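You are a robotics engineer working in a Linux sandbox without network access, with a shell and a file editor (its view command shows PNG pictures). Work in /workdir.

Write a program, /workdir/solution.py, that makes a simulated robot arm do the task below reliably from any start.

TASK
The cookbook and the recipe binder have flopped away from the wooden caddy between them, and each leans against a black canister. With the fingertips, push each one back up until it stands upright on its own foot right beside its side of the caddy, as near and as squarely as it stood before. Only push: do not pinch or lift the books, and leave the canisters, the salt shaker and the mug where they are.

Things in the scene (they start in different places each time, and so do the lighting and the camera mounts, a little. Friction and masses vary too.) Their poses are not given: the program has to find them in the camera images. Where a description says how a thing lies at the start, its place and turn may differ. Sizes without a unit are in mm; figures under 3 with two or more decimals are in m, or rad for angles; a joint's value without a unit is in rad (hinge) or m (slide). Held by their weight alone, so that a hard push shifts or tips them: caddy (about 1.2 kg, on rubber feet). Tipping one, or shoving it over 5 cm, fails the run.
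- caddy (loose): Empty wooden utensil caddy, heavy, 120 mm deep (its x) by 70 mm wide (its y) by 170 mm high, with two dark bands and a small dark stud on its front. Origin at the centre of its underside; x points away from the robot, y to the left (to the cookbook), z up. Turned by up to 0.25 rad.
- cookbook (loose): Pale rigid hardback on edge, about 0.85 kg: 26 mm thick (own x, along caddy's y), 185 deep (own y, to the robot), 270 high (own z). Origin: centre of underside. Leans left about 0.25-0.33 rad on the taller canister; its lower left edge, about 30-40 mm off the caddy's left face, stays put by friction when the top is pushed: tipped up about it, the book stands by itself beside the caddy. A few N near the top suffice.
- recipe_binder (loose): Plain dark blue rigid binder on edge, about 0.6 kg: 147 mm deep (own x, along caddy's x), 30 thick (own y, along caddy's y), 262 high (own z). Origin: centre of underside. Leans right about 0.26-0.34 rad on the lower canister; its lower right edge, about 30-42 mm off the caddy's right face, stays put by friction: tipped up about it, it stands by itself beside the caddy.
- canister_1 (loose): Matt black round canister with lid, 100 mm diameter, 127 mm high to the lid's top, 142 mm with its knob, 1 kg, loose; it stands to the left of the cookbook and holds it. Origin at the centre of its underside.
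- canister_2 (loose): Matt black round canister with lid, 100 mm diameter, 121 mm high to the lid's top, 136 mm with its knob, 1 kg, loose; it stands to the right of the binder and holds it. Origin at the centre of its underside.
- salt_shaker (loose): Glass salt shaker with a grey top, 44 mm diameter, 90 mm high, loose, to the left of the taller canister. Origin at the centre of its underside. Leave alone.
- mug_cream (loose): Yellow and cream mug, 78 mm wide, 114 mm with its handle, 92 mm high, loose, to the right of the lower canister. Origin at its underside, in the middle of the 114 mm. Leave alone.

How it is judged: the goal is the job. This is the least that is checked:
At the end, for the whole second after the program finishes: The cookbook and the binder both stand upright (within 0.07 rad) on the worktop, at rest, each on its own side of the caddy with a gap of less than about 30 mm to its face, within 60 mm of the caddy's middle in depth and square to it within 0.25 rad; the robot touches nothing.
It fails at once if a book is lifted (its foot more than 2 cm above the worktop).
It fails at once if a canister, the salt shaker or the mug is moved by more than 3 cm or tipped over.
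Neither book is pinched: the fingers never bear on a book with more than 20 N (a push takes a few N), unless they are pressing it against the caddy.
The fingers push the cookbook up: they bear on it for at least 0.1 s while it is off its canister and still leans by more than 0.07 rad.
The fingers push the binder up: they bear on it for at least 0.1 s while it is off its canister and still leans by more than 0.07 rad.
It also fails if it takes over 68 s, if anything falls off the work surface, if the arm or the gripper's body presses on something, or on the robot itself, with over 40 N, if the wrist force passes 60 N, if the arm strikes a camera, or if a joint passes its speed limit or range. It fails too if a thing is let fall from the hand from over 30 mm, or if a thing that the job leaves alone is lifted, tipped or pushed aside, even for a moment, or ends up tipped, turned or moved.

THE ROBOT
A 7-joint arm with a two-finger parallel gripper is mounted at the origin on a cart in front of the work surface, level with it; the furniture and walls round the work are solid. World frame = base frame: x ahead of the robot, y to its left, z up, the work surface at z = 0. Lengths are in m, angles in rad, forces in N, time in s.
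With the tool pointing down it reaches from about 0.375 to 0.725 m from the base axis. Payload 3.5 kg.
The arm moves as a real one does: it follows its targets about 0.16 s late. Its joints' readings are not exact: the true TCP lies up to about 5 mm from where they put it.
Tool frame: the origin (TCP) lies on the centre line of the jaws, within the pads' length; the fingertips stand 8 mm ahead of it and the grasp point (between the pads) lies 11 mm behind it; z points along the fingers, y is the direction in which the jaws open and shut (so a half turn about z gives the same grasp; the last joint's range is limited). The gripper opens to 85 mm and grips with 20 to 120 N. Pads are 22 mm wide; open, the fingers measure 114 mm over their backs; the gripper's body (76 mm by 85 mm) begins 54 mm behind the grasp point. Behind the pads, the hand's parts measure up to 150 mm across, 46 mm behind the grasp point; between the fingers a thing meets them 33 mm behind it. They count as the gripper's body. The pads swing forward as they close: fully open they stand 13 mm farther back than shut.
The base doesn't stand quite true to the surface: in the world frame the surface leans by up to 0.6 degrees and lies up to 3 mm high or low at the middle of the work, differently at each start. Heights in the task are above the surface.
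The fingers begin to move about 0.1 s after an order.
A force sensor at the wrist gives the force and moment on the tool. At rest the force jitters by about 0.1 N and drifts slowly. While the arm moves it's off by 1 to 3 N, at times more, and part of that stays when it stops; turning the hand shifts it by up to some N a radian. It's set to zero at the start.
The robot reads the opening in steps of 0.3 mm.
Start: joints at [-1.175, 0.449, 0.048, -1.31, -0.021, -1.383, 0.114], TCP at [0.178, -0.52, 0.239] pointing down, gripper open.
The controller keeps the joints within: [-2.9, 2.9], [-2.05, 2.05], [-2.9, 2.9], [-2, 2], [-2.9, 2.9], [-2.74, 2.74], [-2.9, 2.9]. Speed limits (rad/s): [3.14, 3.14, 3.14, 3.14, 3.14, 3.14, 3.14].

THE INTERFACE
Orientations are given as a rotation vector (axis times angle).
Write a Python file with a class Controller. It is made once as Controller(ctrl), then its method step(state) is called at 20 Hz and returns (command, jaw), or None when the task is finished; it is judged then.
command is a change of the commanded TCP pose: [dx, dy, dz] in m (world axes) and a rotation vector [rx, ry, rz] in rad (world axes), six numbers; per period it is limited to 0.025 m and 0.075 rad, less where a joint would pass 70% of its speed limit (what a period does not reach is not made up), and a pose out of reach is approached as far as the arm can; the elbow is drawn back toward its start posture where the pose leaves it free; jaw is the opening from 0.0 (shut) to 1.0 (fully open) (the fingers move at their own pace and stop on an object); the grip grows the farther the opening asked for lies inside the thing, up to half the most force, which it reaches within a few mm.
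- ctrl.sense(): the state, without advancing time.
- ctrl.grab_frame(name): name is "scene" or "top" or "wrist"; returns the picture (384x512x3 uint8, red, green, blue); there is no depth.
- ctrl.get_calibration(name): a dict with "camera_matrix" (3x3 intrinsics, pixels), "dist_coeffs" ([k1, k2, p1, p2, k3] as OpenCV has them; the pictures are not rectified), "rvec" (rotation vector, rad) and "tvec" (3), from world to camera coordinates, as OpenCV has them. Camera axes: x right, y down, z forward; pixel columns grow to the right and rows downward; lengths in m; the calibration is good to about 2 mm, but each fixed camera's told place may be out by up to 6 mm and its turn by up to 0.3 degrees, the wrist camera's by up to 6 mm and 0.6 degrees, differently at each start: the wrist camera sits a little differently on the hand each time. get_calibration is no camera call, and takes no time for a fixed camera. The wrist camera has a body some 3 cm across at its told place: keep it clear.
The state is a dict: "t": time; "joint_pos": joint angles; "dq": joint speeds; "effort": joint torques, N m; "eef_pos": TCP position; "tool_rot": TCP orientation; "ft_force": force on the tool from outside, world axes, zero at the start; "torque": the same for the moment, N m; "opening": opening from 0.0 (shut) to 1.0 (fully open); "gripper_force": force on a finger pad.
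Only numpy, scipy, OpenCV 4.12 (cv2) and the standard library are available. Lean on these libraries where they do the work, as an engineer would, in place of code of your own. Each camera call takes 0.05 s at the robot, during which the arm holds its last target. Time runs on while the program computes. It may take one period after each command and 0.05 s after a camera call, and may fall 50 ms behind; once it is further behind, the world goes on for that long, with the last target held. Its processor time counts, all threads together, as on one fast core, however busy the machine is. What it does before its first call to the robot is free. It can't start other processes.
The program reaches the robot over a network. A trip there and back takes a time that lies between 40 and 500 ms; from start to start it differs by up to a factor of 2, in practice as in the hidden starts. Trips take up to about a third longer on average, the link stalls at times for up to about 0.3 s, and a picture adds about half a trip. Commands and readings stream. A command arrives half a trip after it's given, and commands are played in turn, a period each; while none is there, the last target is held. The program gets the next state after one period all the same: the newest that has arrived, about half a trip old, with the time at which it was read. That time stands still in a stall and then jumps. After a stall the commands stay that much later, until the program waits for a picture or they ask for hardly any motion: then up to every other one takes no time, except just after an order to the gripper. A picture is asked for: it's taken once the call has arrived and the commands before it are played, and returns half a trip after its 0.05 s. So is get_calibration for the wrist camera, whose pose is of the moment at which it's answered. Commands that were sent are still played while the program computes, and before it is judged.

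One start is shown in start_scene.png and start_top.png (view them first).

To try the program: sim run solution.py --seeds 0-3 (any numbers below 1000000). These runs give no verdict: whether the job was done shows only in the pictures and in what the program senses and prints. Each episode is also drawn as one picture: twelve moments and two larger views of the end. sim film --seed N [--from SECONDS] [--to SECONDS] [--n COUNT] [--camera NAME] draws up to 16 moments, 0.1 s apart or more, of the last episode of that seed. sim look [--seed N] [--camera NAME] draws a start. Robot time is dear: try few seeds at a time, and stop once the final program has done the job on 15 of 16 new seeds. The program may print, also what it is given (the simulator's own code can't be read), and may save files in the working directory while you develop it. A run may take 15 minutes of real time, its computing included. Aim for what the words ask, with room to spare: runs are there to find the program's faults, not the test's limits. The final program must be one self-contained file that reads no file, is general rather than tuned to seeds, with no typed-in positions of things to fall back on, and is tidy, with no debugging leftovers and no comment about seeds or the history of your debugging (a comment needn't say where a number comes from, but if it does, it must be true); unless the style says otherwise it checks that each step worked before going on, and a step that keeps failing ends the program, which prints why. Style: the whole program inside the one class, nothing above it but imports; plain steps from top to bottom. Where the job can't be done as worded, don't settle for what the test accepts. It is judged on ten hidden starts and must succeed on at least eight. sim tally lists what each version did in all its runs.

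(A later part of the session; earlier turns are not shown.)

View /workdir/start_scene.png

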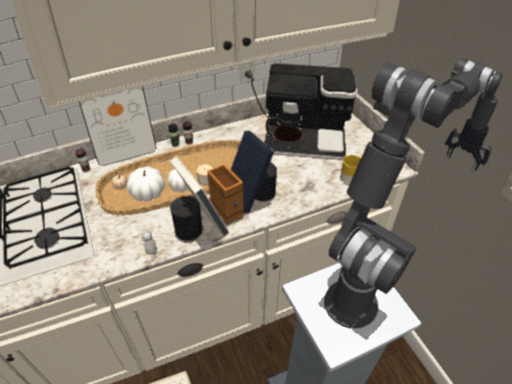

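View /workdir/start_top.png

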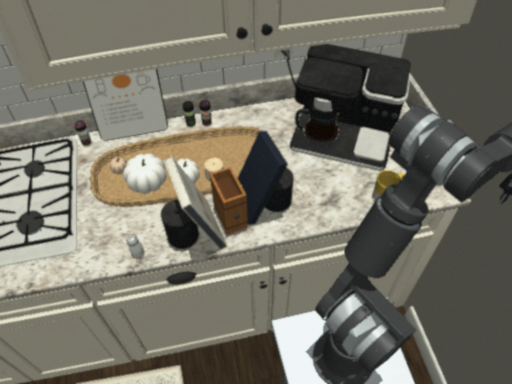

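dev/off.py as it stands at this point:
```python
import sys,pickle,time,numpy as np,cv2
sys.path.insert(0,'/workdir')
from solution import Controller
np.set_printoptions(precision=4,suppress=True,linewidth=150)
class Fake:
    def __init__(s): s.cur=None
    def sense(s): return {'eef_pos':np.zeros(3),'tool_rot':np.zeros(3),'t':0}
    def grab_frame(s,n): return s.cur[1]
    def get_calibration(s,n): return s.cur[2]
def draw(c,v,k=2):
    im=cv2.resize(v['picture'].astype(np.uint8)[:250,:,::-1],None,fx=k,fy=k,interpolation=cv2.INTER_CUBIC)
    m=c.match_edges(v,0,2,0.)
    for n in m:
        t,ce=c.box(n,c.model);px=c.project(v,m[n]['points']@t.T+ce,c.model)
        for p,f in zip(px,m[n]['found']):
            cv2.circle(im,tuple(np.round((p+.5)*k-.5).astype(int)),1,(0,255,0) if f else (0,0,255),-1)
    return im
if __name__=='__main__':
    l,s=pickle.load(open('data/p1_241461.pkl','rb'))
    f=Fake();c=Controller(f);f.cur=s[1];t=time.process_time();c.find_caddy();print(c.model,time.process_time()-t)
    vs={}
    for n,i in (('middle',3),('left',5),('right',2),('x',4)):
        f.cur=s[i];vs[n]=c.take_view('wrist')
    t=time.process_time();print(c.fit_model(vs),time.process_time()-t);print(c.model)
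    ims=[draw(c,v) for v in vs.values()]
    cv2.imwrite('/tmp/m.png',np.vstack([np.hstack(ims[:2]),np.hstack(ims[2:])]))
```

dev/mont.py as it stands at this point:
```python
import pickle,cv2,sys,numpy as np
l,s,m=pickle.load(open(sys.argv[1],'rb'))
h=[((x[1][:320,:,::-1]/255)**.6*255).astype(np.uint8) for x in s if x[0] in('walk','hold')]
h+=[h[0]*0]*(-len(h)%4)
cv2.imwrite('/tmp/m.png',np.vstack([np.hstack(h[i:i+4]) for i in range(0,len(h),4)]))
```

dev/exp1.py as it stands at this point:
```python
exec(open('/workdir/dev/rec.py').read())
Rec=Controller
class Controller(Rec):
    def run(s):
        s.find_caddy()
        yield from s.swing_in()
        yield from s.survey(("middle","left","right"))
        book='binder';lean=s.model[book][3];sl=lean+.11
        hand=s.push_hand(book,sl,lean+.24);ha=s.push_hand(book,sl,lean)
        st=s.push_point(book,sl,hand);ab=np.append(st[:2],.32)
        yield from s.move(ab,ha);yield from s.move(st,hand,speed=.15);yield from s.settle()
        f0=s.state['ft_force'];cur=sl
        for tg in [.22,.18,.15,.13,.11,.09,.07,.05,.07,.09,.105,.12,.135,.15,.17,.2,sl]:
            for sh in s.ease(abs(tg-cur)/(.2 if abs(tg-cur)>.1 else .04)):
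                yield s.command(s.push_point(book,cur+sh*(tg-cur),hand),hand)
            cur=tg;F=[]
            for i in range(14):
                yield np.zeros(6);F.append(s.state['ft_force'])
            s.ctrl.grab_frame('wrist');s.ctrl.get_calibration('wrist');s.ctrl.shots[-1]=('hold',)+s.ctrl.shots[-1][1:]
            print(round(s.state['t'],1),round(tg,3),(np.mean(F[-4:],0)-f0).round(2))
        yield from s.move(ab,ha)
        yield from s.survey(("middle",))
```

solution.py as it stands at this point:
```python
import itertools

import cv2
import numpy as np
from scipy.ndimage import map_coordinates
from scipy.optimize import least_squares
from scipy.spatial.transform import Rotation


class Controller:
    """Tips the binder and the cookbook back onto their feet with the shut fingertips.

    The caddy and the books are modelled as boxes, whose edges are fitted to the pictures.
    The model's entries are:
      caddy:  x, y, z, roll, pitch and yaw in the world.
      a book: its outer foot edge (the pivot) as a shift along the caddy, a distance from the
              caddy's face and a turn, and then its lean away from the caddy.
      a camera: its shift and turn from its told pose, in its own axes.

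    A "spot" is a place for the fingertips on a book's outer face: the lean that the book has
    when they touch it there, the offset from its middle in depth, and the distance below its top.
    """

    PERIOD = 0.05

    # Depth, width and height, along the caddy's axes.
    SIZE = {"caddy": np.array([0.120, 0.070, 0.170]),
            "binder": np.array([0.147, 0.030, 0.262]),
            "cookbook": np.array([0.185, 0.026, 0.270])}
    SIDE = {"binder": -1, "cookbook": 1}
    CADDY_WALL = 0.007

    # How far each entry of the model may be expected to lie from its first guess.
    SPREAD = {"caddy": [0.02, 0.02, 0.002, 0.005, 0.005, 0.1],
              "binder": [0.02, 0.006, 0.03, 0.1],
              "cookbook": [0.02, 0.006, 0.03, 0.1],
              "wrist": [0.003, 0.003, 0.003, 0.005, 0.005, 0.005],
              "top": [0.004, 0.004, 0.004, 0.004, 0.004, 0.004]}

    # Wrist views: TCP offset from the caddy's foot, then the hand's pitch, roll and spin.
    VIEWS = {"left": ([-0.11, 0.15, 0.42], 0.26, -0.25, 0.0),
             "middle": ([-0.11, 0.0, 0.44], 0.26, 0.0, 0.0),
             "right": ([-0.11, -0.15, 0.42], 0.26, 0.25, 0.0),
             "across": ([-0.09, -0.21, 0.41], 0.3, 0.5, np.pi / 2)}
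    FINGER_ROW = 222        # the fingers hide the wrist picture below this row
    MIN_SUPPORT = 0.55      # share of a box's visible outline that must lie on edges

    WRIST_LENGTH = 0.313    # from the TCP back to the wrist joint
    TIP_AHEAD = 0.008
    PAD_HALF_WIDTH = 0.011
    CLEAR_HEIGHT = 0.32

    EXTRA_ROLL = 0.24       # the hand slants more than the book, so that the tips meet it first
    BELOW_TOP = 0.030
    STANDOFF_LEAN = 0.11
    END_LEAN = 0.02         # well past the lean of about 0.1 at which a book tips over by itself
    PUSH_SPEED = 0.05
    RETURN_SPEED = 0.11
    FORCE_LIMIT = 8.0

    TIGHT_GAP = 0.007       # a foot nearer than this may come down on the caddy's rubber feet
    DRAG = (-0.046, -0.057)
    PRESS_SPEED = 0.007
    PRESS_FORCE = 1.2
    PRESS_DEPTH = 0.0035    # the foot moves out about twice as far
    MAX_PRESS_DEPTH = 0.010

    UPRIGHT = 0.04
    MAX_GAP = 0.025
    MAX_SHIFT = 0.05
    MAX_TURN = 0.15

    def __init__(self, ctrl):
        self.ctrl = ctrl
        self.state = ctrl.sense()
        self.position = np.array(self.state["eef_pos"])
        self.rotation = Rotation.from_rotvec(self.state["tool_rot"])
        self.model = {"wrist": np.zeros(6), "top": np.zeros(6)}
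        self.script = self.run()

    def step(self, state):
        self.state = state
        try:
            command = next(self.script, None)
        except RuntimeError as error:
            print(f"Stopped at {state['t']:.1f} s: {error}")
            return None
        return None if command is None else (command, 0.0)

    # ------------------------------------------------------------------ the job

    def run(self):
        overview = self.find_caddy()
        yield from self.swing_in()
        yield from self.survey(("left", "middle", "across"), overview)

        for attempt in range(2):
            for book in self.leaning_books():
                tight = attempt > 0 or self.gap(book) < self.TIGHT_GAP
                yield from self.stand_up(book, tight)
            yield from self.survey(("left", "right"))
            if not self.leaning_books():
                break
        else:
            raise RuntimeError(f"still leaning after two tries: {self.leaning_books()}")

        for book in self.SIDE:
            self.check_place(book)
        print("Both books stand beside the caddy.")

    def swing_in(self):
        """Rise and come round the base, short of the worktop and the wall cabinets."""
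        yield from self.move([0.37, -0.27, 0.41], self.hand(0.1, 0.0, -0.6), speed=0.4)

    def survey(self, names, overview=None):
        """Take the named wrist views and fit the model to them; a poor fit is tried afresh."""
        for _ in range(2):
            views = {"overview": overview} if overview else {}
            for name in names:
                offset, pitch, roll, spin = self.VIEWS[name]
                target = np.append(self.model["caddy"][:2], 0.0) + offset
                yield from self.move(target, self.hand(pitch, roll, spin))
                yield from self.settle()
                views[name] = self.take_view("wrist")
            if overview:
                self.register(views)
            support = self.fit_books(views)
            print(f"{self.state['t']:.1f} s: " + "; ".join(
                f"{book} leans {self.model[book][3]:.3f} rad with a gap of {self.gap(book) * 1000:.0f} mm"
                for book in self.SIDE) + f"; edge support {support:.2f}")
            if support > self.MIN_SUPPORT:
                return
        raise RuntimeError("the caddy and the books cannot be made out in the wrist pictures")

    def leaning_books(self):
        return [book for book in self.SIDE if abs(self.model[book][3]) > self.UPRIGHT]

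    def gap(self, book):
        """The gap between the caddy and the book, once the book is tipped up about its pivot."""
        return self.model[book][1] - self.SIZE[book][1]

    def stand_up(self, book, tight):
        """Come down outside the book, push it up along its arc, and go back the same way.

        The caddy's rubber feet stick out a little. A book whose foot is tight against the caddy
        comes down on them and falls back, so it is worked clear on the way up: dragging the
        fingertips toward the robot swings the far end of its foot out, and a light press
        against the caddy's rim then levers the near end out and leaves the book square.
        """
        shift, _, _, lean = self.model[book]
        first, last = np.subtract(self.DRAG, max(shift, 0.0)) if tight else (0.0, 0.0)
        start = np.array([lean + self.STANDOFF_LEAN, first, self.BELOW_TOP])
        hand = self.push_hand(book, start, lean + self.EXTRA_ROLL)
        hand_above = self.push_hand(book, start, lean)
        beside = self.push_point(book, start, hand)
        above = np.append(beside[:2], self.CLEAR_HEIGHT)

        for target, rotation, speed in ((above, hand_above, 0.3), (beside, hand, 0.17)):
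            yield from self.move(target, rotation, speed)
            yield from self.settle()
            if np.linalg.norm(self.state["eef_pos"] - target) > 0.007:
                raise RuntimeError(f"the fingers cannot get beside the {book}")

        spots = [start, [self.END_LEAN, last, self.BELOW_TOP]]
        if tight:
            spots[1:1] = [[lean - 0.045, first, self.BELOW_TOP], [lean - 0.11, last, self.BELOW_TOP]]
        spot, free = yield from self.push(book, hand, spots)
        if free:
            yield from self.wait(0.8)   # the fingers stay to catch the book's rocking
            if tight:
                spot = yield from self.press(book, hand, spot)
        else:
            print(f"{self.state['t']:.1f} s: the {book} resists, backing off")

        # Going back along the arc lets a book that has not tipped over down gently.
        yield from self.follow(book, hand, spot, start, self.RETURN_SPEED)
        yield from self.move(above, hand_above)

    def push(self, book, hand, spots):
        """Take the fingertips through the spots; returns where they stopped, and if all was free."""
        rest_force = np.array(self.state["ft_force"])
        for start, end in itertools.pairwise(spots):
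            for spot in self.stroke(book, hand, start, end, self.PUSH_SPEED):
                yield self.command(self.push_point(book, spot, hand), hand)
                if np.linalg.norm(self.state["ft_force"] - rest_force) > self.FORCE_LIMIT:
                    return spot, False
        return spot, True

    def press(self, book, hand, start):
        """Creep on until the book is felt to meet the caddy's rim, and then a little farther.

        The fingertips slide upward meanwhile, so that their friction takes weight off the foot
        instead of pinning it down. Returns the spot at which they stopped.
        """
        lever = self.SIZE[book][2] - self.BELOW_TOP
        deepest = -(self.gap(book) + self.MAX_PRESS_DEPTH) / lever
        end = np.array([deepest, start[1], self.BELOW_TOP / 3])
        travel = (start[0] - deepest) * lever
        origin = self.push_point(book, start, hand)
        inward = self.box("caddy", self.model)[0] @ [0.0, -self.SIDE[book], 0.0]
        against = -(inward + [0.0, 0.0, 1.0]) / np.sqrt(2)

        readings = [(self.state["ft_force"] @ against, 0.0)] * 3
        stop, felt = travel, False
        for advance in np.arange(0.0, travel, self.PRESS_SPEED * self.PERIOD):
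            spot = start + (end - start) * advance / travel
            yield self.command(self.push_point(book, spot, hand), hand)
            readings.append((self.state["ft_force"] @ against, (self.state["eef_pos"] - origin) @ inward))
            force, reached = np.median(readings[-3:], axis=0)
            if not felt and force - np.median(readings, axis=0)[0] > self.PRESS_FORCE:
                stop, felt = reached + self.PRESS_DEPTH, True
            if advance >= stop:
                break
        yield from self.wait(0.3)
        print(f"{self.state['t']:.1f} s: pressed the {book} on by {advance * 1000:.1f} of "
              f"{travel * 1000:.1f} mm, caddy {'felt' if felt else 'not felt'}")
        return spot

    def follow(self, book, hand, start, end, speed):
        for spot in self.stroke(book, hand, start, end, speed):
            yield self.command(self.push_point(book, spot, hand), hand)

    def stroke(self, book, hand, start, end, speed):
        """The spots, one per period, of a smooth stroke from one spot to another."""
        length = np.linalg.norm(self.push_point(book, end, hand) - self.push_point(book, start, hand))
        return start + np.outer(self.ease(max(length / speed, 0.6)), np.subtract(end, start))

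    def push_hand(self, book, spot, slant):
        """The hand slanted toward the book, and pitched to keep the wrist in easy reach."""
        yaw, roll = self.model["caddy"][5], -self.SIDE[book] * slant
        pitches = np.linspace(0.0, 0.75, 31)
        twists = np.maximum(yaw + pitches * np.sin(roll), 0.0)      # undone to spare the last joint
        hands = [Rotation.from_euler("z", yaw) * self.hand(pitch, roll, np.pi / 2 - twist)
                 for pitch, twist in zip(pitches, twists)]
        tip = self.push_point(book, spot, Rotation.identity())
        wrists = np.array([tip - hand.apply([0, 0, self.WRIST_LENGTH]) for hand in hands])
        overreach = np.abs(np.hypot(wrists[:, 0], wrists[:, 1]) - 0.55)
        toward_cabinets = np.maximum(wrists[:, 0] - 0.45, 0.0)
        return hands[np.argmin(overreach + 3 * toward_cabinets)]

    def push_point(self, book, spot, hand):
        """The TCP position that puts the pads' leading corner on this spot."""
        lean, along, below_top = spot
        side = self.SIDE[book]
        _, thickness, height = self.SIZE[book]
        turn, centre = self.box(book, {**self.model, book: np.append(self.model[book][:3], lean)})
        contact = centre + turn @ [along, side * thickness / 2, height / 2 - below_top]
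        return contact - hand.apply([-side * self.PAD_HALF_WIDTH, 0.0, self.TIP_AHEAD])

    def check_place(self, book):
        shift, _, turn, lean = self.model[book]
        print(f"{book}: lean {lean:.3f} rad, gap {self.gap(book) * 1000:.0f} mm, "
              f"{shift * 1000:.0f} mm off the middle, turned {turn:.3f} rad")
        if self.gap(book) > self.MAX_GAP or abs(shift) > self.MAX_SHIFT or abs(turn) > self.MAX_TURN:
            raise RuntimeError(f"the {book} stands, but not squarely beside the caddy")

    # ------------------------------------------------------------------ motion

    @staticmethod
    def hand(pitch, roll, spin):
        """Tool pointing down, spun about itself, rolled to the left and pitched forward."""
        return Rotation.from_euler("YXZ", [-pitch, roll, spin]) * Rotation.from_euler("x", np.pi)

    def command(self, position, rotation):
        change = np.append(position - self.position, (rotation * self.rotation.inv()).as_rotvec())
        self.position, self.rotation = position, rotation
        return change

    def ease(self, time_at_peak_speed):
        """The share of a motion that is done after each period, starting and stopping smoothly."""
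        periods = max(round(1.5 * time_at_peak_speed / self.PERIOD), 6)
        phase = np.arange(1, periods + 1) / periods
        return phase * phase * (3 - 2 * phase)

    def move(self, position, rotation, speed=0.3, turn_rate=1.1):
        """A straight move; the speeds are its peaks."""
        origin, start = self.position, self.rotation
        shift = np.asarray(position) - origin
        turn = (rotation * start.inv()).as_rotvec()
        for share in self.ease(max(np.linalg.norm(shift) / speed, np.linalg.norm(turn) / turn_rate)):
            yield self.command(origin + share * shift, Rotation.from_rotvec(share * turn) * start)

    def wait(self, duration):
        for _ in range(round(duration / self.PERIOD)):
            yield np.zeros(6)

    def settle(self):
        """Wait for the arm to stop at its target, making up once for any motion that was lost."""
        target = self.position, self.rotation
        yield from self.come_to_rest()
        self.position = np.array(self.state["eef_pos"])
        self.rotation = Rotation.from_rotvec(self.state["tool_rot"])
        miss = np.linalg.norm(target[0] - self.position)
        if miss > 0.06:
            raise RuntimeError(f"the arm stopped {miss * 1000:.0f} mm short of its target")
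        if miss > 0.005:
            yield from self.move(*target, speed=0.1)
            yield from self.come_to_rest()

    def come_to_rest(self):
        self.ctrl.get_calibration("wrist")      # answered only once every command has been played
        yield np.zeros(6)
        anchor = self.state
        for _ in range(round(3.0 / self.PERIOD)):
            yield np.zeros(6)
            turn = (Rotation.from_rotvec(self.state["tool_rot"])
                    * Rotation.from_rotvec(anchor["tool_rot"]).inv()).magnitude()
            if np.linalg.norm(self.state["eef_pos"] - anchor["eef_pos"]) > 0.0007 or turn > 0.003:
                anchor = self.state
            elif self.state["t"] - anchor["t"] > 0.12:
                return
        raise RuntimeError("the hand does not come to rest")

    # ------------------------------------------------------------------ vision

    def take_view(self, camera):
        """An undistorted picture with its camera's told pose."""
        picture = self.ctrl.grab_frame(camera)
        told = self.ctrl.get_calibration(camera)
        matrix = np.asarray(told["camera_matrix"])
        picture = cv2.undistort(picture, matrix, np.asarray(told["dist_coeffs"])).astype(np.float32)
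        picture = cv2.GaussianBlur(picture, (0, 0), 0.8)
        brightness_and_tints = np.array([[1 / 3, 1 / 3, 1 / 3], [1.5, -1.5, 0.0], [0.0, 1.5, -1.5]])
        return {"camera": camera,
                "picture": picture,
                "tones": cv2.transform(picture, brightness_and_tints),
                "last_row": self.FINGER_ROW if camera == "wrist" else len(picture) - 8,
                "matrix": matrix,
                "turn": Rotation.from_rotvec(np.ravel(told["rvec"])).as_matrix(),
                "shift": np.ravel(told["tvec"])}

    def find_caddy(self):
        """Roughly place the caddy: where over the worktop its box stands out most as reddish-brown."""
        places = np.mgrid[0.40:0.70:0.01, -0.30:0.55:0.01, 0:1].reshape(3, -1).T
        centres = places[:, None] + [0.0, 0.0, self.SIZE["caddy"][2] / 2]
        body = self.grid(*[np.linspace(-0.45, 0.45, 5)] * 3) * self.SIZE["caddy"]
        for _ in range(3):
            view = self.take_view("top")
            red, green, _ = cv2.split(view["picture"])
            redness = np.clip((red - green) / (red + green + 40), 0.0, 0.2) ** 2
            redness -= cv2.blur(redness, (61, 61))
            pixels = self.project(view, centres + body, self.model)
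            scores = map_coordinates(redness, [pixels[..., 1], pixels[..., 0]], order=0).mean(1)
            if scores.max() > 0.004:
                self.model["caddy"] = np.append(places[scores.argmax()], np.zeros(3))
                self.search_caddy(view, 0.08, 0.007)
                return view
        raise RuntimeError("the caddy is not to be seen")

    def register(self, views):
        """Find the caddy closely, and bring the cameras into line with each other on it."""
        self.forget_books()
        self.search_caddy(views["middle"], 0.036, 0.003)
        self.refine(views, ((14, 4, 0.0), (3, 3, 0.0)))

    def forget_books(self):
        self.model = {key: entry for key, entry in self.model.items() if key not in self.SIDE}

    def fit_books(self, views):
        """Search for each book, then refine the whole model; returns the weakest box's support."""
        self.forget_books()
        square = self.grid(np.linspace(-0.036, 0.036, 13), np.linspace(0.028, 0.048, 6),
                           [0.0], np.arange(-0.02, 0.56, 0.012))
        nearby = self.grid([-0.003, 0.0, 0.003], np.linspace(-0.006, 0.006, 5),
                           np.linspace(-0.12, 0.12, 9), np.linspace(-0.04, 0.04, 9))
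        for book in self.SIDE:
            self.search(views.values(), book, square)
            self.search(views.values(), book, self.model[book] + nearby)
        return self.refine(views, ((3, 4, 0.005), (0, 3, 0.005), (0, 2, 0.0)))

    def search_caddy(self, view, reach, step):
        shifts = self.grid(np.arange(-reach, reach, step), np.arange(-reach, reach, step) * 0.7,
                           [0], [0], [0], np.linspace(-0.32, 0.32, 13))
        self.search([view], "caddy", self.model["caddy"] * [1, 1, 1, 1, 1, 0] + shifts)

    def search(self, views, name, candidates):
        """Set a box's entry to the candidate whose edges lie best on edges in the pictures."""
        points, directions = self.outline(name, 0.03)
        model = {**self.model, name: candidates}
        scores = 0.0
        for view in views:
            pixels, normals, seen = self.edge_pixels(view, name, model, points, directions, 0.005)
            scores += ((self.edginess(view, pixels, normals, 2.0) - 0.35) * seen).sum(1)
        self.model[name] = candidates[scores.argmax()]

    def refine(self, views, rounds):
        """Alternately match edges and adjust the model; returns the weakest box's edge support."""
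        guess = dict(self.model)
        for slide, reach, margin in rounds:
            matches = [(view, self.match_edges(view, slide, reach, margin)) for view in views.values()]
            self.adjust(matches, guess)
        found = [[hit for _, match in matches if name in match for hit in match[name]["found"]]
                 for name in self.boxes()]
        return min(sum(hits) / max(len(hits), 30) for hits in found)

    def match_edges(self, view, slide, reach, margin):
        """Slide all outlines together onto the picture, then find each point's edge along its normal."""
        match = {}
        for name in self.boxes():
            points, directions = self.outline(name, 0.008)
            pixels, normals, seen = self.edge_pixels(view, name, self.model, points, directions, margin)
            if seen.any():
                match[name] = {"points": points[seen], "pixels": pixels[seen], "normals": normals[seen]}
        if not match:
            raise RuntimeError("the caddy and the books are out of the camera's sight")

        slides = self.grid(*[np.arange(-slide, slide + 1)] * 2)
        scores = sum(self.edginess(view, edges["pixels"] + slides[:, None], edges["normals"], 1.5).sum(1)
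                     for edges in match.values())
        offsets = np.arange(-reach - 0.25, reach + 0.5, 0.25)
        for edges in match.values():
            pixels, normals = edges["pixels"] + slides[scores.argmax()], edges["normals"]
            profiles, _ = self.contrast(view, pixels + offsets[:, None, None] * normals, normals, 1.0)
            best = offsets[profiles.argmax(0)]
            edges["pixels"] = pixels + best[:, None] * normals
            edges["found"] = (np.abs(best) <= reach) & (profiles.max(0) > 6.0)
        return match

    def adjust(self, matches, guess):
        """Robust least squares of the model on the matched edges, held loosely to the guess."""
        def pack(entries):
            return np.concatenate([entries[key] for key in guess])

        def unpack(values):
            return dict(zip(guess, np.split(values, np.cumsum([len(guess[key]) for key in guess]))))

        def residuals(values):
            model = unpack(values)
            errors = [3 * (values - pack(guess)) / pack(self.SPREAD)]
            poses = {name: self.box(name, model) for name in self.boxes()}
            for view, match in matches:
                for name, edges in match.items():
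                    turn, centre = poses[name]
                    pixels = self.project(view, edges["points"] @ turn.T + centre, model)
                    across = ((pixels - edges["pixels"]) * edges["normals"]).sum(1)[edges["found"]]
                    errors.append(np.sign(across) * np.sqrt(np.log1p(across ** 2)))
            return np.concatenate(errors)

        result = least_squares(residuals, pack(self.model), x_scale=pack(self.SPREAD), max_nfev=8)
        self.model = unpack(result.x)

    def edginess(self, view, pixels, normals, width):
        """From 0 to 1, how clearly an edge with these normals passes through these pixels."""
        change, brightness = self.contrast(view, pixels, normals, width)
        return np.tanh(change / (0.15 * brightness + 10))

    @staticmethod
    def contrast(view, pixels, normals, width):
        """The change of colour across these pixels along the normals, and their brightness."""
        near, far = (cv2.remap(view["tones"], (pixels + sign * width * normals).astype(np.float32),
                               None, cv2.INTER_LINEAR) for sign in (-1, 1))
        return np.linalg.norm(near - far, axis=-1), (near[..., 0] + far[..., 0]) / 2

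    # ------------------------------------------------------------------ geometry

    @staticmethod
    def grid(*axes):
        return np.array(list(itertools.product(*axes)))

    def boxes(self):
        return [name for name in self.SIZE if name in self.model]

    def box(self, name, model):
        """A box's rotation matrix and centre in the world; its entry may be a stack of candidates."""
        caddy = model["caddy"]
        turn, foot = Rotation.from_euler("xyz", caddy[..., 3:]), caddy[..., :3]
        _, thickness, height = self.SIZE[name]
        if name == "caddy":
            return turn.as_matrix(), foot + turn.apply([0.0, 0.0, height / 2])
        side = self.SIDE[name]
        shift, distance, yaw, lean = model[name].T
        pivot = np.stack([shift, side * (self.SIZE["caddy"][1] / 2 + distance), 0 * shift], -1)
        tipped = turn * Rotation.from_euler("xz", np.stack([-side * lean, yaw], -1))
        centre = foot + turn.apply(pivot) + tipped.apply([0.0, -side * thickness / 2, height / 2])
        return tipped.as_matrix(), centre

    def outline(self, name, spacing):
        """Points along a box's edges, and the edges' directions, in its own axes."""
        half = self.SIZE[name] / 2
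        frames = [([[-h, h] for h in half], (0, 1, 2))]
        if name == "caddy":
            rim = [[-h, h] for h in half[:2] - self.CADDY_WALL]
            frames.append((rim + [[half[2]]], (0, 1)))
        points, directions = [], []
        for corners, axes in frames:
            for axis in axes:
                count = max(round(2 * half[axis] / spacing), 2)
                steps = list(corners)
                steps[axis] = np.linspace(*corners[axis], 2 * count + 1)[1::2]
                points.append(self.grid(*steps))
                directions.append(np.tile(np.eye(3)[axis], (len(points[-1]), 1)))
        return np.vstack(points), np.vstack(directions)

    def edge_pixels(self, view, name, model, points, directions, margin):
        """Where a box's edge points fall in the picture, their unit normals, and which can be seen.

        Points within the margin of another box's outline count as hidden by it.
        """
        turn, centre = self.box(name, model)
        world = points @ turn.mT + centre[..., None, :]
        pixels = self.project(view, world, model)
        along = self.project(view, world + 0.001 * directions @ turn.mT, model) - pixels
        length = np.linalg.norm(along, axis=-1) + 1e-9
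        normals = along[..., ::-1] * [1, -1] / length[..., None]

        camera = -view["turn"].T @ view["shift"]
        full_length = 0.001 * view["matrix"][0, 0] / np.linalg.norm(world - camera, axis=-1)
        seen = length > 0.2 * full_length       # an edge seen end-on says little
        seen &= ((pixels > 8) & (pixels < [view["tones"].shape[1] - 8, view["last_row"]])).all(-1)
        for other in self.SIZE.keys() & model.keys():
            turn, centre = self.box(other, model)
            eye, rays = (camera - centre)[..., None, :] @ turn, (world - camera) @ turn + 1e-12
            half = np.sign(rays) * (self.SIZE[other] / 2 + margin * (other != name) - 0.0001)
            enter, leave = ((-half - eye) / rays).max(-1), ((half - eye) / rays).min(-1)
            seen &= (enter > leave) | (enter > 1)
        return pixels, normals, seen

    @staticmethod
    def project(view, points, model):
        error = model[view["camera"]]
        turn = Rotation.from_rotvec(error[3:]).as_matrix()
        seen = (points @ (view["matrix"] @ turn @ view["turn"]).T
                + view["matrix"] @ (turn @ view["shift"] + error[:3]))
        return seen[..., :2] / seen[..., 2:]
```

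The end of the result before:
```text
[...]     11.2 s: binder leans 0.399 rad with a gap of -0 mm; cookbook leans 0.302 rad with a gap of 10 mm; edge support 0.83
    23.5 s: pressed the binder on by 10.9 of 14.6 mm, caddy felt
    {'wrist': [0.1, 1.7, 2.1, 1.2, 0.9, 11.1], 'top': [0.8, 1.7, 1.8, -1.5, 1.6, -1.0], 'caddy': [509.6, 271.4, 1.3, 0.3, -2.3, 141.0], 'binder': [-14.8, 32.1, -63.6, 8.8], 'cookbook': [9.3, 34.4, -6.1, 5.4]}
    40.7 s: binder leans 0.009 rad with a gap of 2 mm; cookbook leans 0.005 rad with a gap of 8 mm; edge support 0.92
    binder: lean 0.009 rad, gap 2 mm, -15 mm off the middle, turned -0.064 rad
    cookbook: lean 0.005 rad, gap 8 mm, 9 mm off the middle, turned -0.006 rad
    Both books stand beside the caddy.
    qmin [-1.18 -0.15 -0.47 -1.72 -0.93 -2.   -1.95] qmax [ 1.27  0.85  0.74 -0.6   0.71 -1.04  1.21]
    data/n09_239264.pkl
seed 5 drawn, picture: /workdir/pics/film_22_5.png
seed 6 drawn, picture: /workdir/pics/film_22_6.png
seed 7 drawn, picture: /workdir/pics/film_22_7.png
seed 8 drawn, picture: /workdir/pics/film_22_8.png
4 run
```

```bash
cd /workdir; cat > dev/press.py <<'E'
import sys;sys.path.insert(0,'dev')
from off import *
from scipy.spatial.transform import Rotation as R
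out=[]
for fn in sys.argv[1:]:
    l,s,ms=pickle.load(open(fn,'rb'));m=ms[0]
    c=Controller(Fake());c.model=m;t,ce=c.box('caddy',m)
    T=np.array([x[0]['t'] for x in l]);P=np.array([x[0]['eef_pos']+R.from_rotvec(x[0]['tool_rot']).apply([.011,0,.008]) for x in l]);F=np.array([x[0]['ft_force'] for x in l])@t
    P=(P-ce)@t+[0,0,.085];k=np.where((P[:,2]<.26)&(P[:,1]<0))[0];k=k[:np.argmax(np.diff(np.r_[k,9999])>1)+1]
    pen=(P[k,1]+.065)*1000;f=F[k]-F[k[15:25]].mean(0);tt=T[k]-T[k][pen.argmax()]+8
    im=np.full((250,950,3),255,np.uint8)
    for a in range(-4,3): cv2.line(im,(0,130+a*30),(950,130+a*30),(220,220,220) if a else (150,150,150))
    for j,col in ((0,(0,160,0)),(1,(0,0,255)),(2,(255,0,0))): cv2.polylines(im,[np.c_[tt*100,130+f[:,j]*30].astype(np.int32)],False,col,1)
    cv2.polylines(im,[np.c_[tt*100,130-pen*6].astype(np.int32)],False,(0,0,0),1)
    cv2.putText(im,fn+' pen %.1f along %.0f z %.0f'%(pen.max(),P[k,0][pen.argmax()]*1000,P[k,2][pen.argmax()]*1000),(5,15),0,.5,(0,0,0));out.append(im)
out+=[out[0]*0]*(len(out)%2)
cv2.imwrite('/tmp/m.png',np.vstack([np.hstack(out[i:i+2]) for i in range(0,len(out),2)]))
E
python3 dev/press.py data/n0[2-9]*; sim film --seed 8 --from 17.5 --to 24.5 --n 16 --camera wrist
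```

View /tmp/m.png

View /workdir/pics/film_22_8.png

```text
picture: /workdir/pics/part_12_8.png
/workdir/dev/press.py:10: RuntimeWarning: Mean of empty slice.
  pen=(P[k,1]+.065)*1000;f=F[k]-F[k[15:25]].mean(0);tt=T[k]-T[k][pen.argmax()]+8
numpy/_core/_methods.py:136: RuntimeWarning: invalid value encountered in divide
  ret = um.true_divide(
/workdir/dev/press.py:13: RuntimeWarning: invalid value encountered in cast
  for j,col in ((0,(0,160,0)),(1,(0,0,255)),(2,(255,0,0))): cv2.polylines(im,[np.c_[tt*100,130+f[:,j]*30].astype(np.int32)],False,col,1)
```

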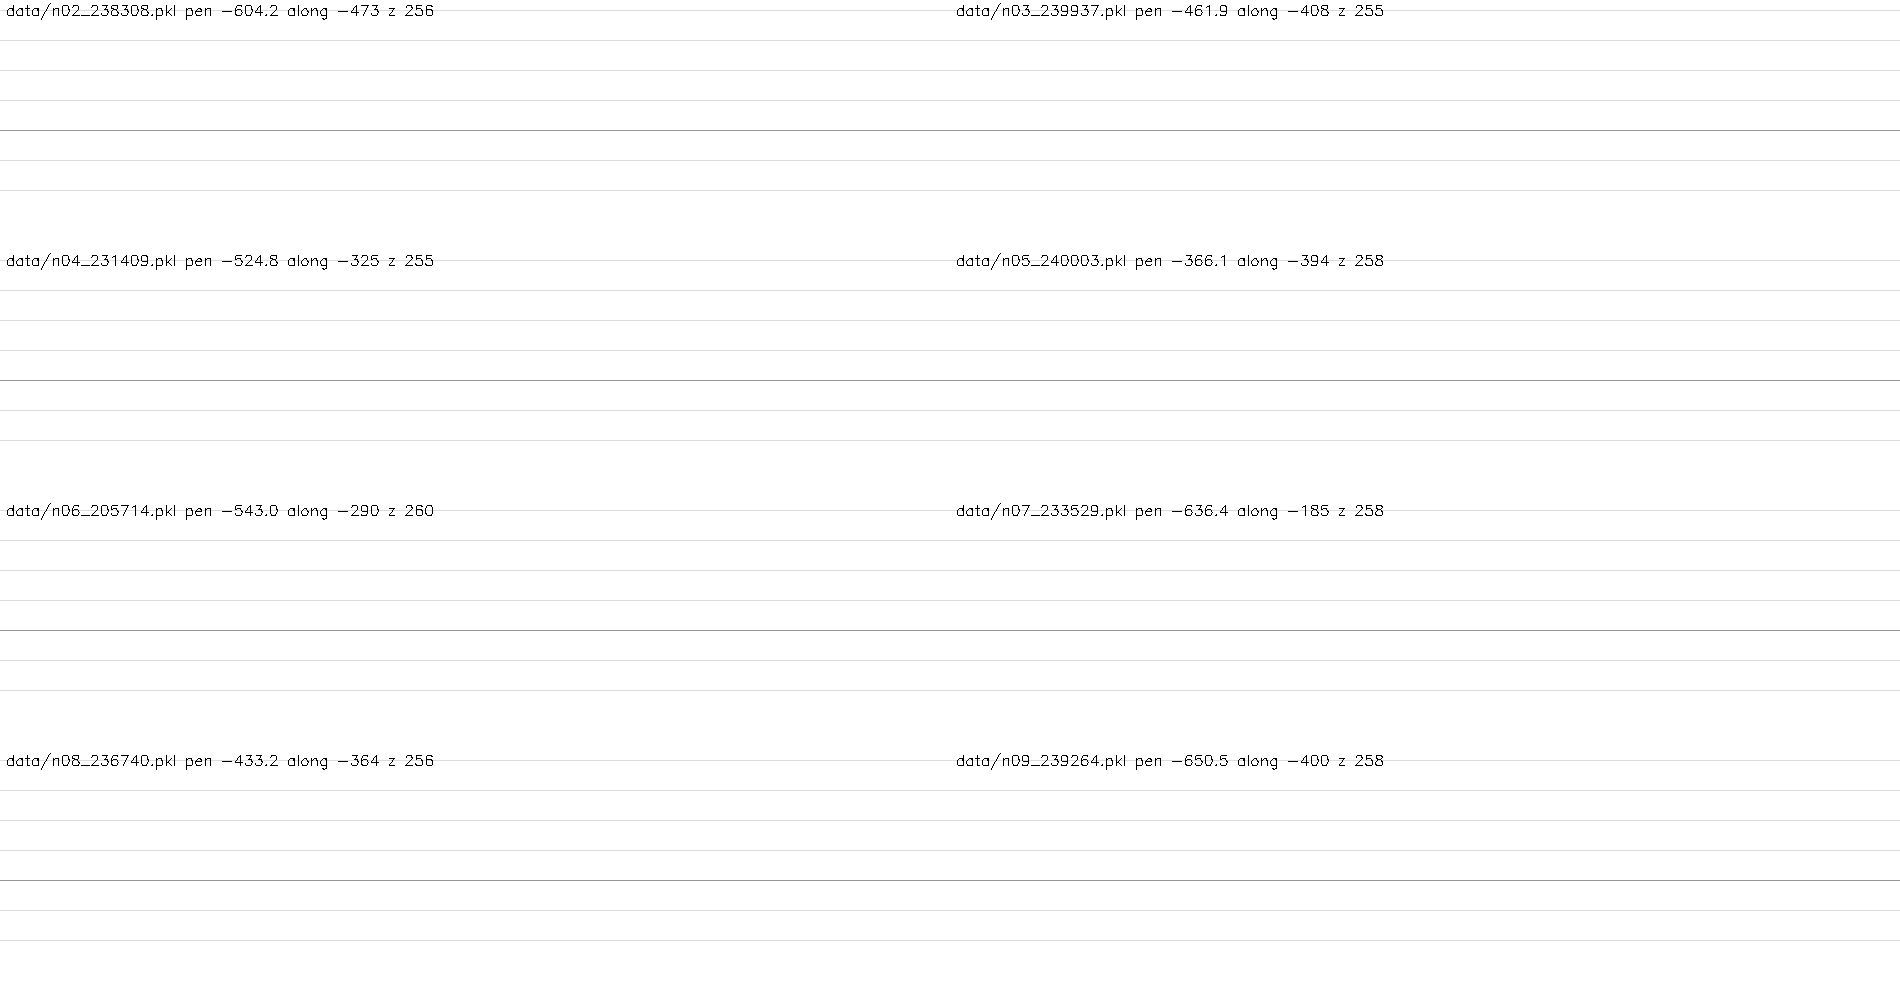

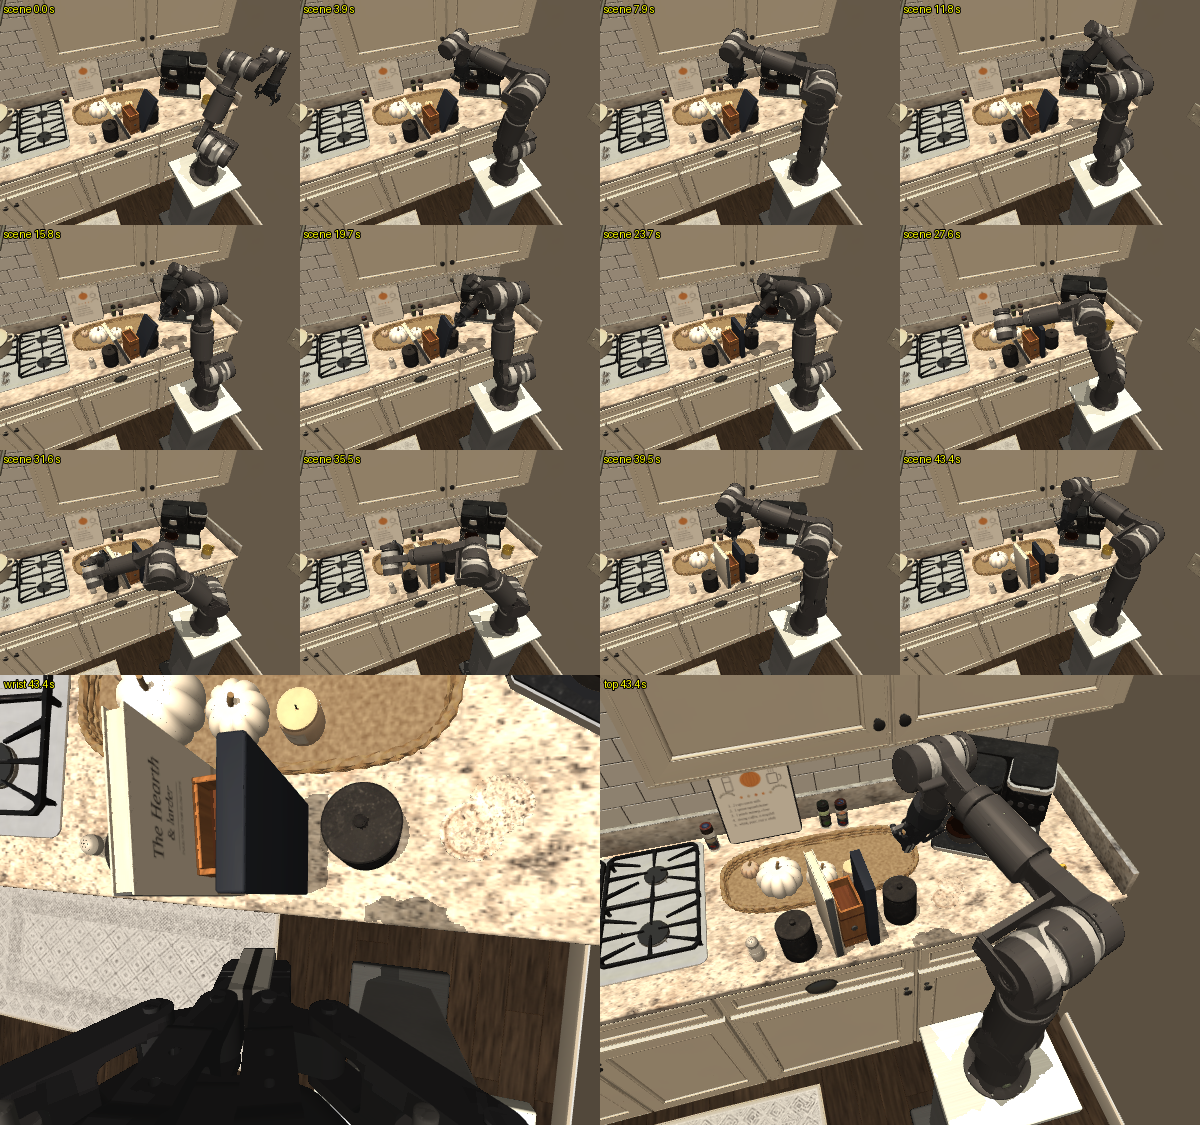

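```bash
cd /workdir; sed -i 's/(P\[:,1\]<0))\[0\]/(P[:,1]<0)\&(T>8))[0]/' dev/press.py; python3 dev/press.py data/n0[2-9]*
```

View /tmp/m.png

View /workdir/pics/part_12_8.png

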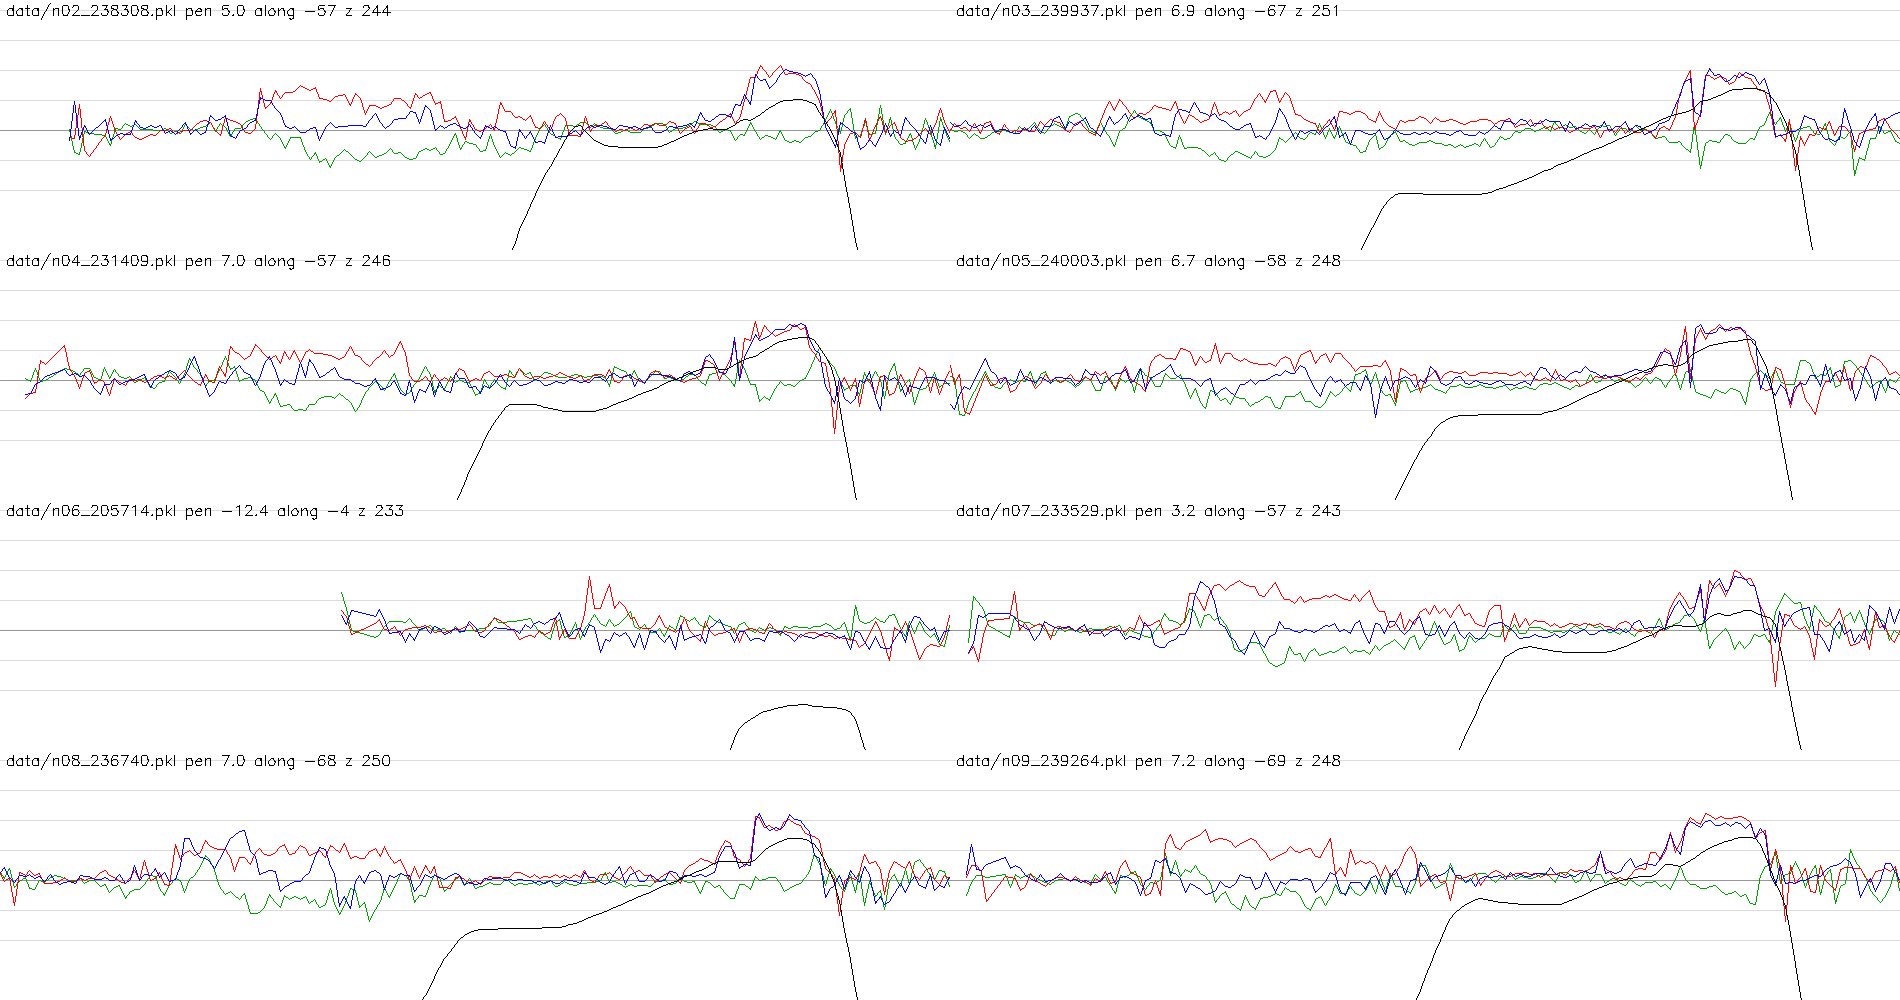

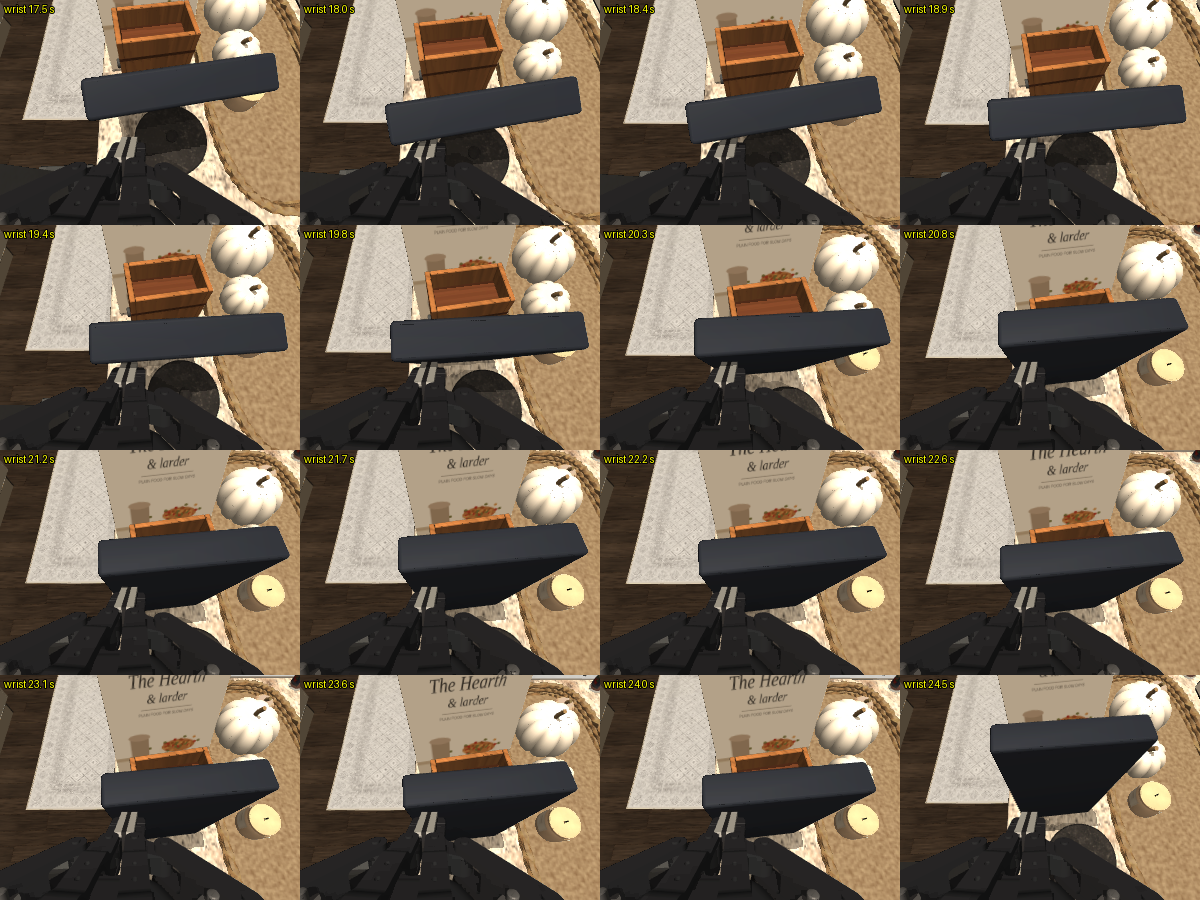

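```bash
cd /workdir; python3 - <<'E'
s=open('solution.py').read()
def rep(a,b,n=1):
    global s
    assert s.count(a)==n,(a,s.count(a))
    s=s.replace(a,b)
rep('''    TIGHT_GAP = 0.007       # a foot nearer than this may come down on the caddy's rubber feet
    DRAG = (-0.046, -0.057)
    PRESS_SPEED = 0.007
    PRESS_FORCE = 1.2
    PRESS_DEPTH = 0.0035    # the foot moves out about twice as far
    MAX_PRESS_DEPTH = 0.010
''','''    # A foot nearer than this may come down on the caddy's rubber feet. The binder's is slippery
    # and creeps inward under the push.
    TIGHT_GAP = {"binder": 0.011, "cookbook": 0.005}
    DRAG = (-0.046, -0.056)         # from and to, in depth from the middle
    PRESS_SPEED = 0.007
    PRESS_FORCE = 1.2
    PRESS_ON = 0.0035               # past the felt contact; the foot moves out about twice as far
    PRESS_RANGE = (0.0045, 0.010)   # least and most, past the contact that the model expects
''')
rep('self.gap(book) < self.TIGHT_GAP','self.gap(book) < self.TIGHT_GAP[book]')
rep('max(shift, 0.0)) if tight','min(shift, 0.0)) if tight')
rep('if abs(self.model[book][3]) > self.UPRIGHT]','if self.model[book][3] > self.UPRIGHT]')
rep('''        if self.gap(book) > self.MAX_GAP or abs(shift) > self.MAX_SHIFT or abs(turn) > self.MAX_TURN:
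            raise RuntimeError(f"the {book} stands, but not squarely beside the caddy")
''','''        if (abs(lean) > self.UPRIGHT or self.gap(book) > self.MAX_GAP
                or abs(shift) > self.MAX_SHIFT or abs(turn) > self.MAX_TURN):
            raise RuntimeError(f"the {book} is up, but does not stand squarely beside the caddy")
''')
a=s.index('        lever = self.SIZE[book][2] - self.BELOW_TOP');b=s.index('    def follow')
s=s[:a]+'''        lever = self.SIZE[book][2] - self.BELOW_TOP
        least, most = start[0] * lever + self.gap(book) + np.array(self.PRESS_RANGE)
        end = np.array([start[0] - most / lever, start[1], self.BELOW_TOP / 3])
        origin = self.push_point(book, start, hand)
        inward = self.box("caddy", self.model)[0] @ [0.0, -self.SIDE[book], 0.0]
        against = -(inward + [0.0, 0.0, 1.0]) / np.sqrt(2)

        readings, stop = [], np.inf
        for advance in np.arange(0.0, most, self.PRESS_SPEED * self.PERIOD):
            spot = start + (end - start) * advance / most
            yield self.command(self.push_point(book, spot, hand), hand)
            readings.append((self.state["ft_force"] @ against, (self.state["eef_pos"] - origin) @ inward))
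            force, reached = np.median(readings[-3:], axis=0)
            if force - np.median(readings, axis=0)[0] > self.PRESS_FORCE:
                stop = min(stop, reached + self.PRESS_ON)
            if advance >= max(stop, least):
                break
        yield from self.wait(0.4)
        print(f"{self.state['t']:.1f} s: pressed the {book} on by {advance * 1000:.0f} mm; "
              f"the caddy was {'felt' if np.isfinite(stop) else 'not felt'}")
        return spot

'''+s[b:]
open('solution.py','w').write(s)
E
cat > dev/rec2.py <<'E'
exec(open('/workdir/dev/rec.py').read())
Rec=Controller
class Controller(Rec):
    def snap(s,tag,cam='wrist'):
        s.ctrl.grab_frame(cam);s.ctrl.get_calibration(cam);s.ctrl.shots[-1]=(tag,)+s.ctrl.shots[-1][1:]
    def press(s,book,hand,start):
        s.snap('hold');r=yield from Rec.press(s,book,hand,start);s.snap('hold');return r
    def check_place(s,book):
        if book=='cookbook': s.snap('endtop','top')
        Rec.check_place(s,book)
E
for s in 6 8 13-14; do sim run dev/rec2.py --seeds $s & done; wait
```

```text
seed 6: ran (45.64 s, 3.02 s of it while the program computed)
  peaks (forces smoothed over 0.04 s; joint_speed as a share of its limit): {'wrist_N': 2.57, 'joint_speed': 0.61}
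  printed:
    {'wrist': [0.3, 1.3, -0.7, -2.2, -2.3, 4.6], 'top': [-1.4, 0.7, 1.0, -0.4, -0.6, -1.3], 'caddy': [526.1, 114.7, 3.8, 0.9, 4.0, -29.9], 'binder': [-3.8, 38.3, -35.5, 328.8], 'cookbook': [-1.7, 35.8, -4.9, 328.7]}
    10.7 s: binder leans 0.329 rad with a gap of 8 mm; cookbook leans 0.329 rad with a gap of 10 mm; edge support 0.86
    24.1 s: pressed the binder on by 18 mm; the caddy was felt
    {'wrist': [0.6, 0.6, 0.0, -1.0, -4.3, 5.9], 'top': [-1.4, 0.7, 1.0, -0.4, -0.6, -1.3], 'caddy': [525.0, 112.7, 4.6, 3.4, 2.9, -23.8], 'binder': [-3.8, 35.3, 4.5, 6.4], 'cookbook': [0.4, 36.2, 2.6, -1.9]}
    42.5 s: binder leans 0.006 rad with a gap of 5 mm; cookbook leans -0.002 rad with a gap of 10 mm; edge support 0.95
    binder: lean 0.006 rad, gap 5 mm, -4 mm off the middle, turned 0.005 rad
    cookbook: lean -0.002 rad, gap 10 mm, 0 mm off the middle, turned 0.003 rad
    Both books stand beside the caddy.
    qmin [-1.18 -0.14 -0.55 -1.67 -0.91 -1.77 -2.12] qmax [ 1.12  0.72  0.69 -1.11  0.64 -1.16  1.  ]
    data/n10_205714.pkl
seed 8: ran (44.32 s, 3.17 s of it while the program computed)
  peaks (forces smoothed over 0.04 s; joint_speed as a share of its limit): {'wrist_N': 2.64, 'joint_speed': 0.67}
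  printed:
    {'wrist': [-1.0, 1.9, 3.3, -1.3, 0.6, 8.1], 'top': [0.8, 1.7, 1.8, -1.5, 1.6, -1.0], 'caddy': [510.6, 270.5, 0.3, -0.5, -0.2, 136.5], 'binder': [-11.5, 29.9, -12.5, 398.7], 'cookbook': [9.2, 36.0, -8.5, 301.6]}
    11.2 s: binder leans 0.399 rad with a gap of -0 mm; cookbook leans 0.302 rad with a gap of 10 mm; edge support 0.83
    23.7 s: pressed the binder on by 10 mm; the caddy was felt
    {'wrist': [-0.0, 1.7, 2.3, 1.6, 1.5, 10.4], 'top': [0.8, 1.7, 1.8, -1.5, 1.6, -1.0], 'caddy': [509.4, 271.2, 1.1, -0.3, -2.2, 132.8], 'binder': [-14.1, 33.0, -19.0, 9.2], 'cookbook': [9.0, 34.9, 0.2, 4.8]}
    41.5 s: binder leans 0.009 rad with a gap of 3 mm; cookbook leans 0.005 rad with a gap of 9 mm; edge support 0.94
    binder: lean 0.009 rad, gap 3 mm, -14 mm off the middle, turned -0.019 rad
    cookbook: lean 0.005 rad, gap 9 mm, 9 mm off the middle, turned 0.000 rad
    Both books stand beside the caddy.
    qmin [-1.18 -0.15 -0.47 -1.72 -0.93 -2.   -1.97] qmax [ 1.27  0.86  0.74 -0.6   0.73 -1.02  1.21]
    data/n11_239264.pkl
seed 13: ran (46.03 s, 3.05 s of it while the program computed)
  peaks (forces smoothed over 0.04 s; joint_speed as a share of its limit): {'wrist_N': 2.48, 'joint_speed': 0.61}
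  printed:
    {'wrist': [3.7, 0.9, -0.3, 2.8, -0.6, 7.7], 'top': [-1.4, 0.0, 1.2, 0.3, -1.1, 0.1], 'caddy': [532.6, 200.5, 2.1, 4.4, 0.3, 13.4], 'binder': [15.5, 29.9, -17.5, 393.0], 'cookbook': [-11.6, 35.6, -30.1, 294.1]}
    11.2 s: binder leans 0.393 rad with a gap of -0 mm; cookbook leans 0.294 rad with a gap of 10 mm; edge support 0.86
    24.3 s: pressed the binder on by 12 mm; the caddy was felt
    {'wrist': [4.3, 0.5, 0.6, 4.3, -0.3, 8.6], 'top': [-1.4, 0.0, 1.2, 0.3, -1.1, 0.1], 'caddy': [532.1, 200.6, 2.2, 5.1, -1.2, 12.5], 'binder': [14.9, 32.9, 5.7, 1.4], 'cookbook': [-10.9, 36.6, -26.5, 0.6]}
    43.0 s: binder leans 0.001 rad with a gap of 3 mm; cookbook leans 0.001 rad with a gap of 11 mm; edge support 0.88
    binder: lean 0.001 rad, gap 3 mm, 15 mm off the middle, turned 0.006 rad
    cookbook: lean 0.001 rad, gap 11 mm, -11 mm off the middle, turned -0.026 rad
    Both books stand beside the caddy.
    qmin [-1.18 -0.13 -0.44 -1.7  -0.94 -1.9  -2.04] qmax [ 1.18  0.79  0.7  -0.84  0.68 -1.    1.11]
    data/n12_233983.pkl
seed 14: ran (47.11 s, 3.17 s of it while the program computed)
  peaks (forces smoothed over 0.04 s; joint_speed as a share of its limit): {'wrist_N': 2.32, 'joint_speed': 0.64}
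  printed:
    {'wrist': [2.2, 1.3, 0.4, -0.3, -5.7, 4.0], 'top': [-4.1, 1.6, 1.5, -1.7, -4.6, -1.1], 'caddy': [511.4, 79.3, -0.9, -0.3, -6.4, 60.5], 'binder': [-9.6, 36.4, 17.5, 347.7], 'cookbook': [-1.0, 32.6, -38.8, 316.1]}
    10.6 s: binder leans 0.348 rad with a gap of 6 mm; cookbook leans 0.316 rad with a gap of 7 mm; edge support 0.89
    24.7 s: pressed the binder on by 19 mm; the caddy was felt
    {'wrist': [2.3, 0.4, 1.3, 3.1, -6.6, 4.1], 'top': [-4.1, 1.6, 1.5, -1.7, -4.6, -1.1], 'caddy': [508.4, 79.1, 0.1, 0.6, -9.5, 51.8], 'binder': [-10.3, 42.2, 16.3, 0.4], 'cookbook': [0.0, 34.1, -22.8, 0.9]}
    44.0 s: binder leans 0.000 rad with a gap of 12 mm; cookbook leans 0.001 rad with a gap of 8 mm; edge support 0.89
    binder: lean 0.000 rad, gap 12 mm, -10 mm off the middle, turned 0.016 rad
    cookbook: lean 0.001 rad, gap 8 mm, 0 mm off the middle, turned -0.023 rad
    Both books stand beside the caddy.
    qmin [-1.18 -0.16 -0.62 -1.71 -0.74 -1.75 -2.19] qmax [ 1.07  0.58  0.69 -1.22  0.65 -1.16  0.97]
    data/n13_242086.pkl
seed 6 drawn, picture: /workdir/pics/film_23_6.png
1 run
seed 8 drawn, picture: /workdir/pics/film_24_8.png
1 run
seed 13 drawn, picture: /workdir/pics/film_26_13.png
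seed 14 drawn, picture: /workdir/pics/film_26_14.png
2 run
```

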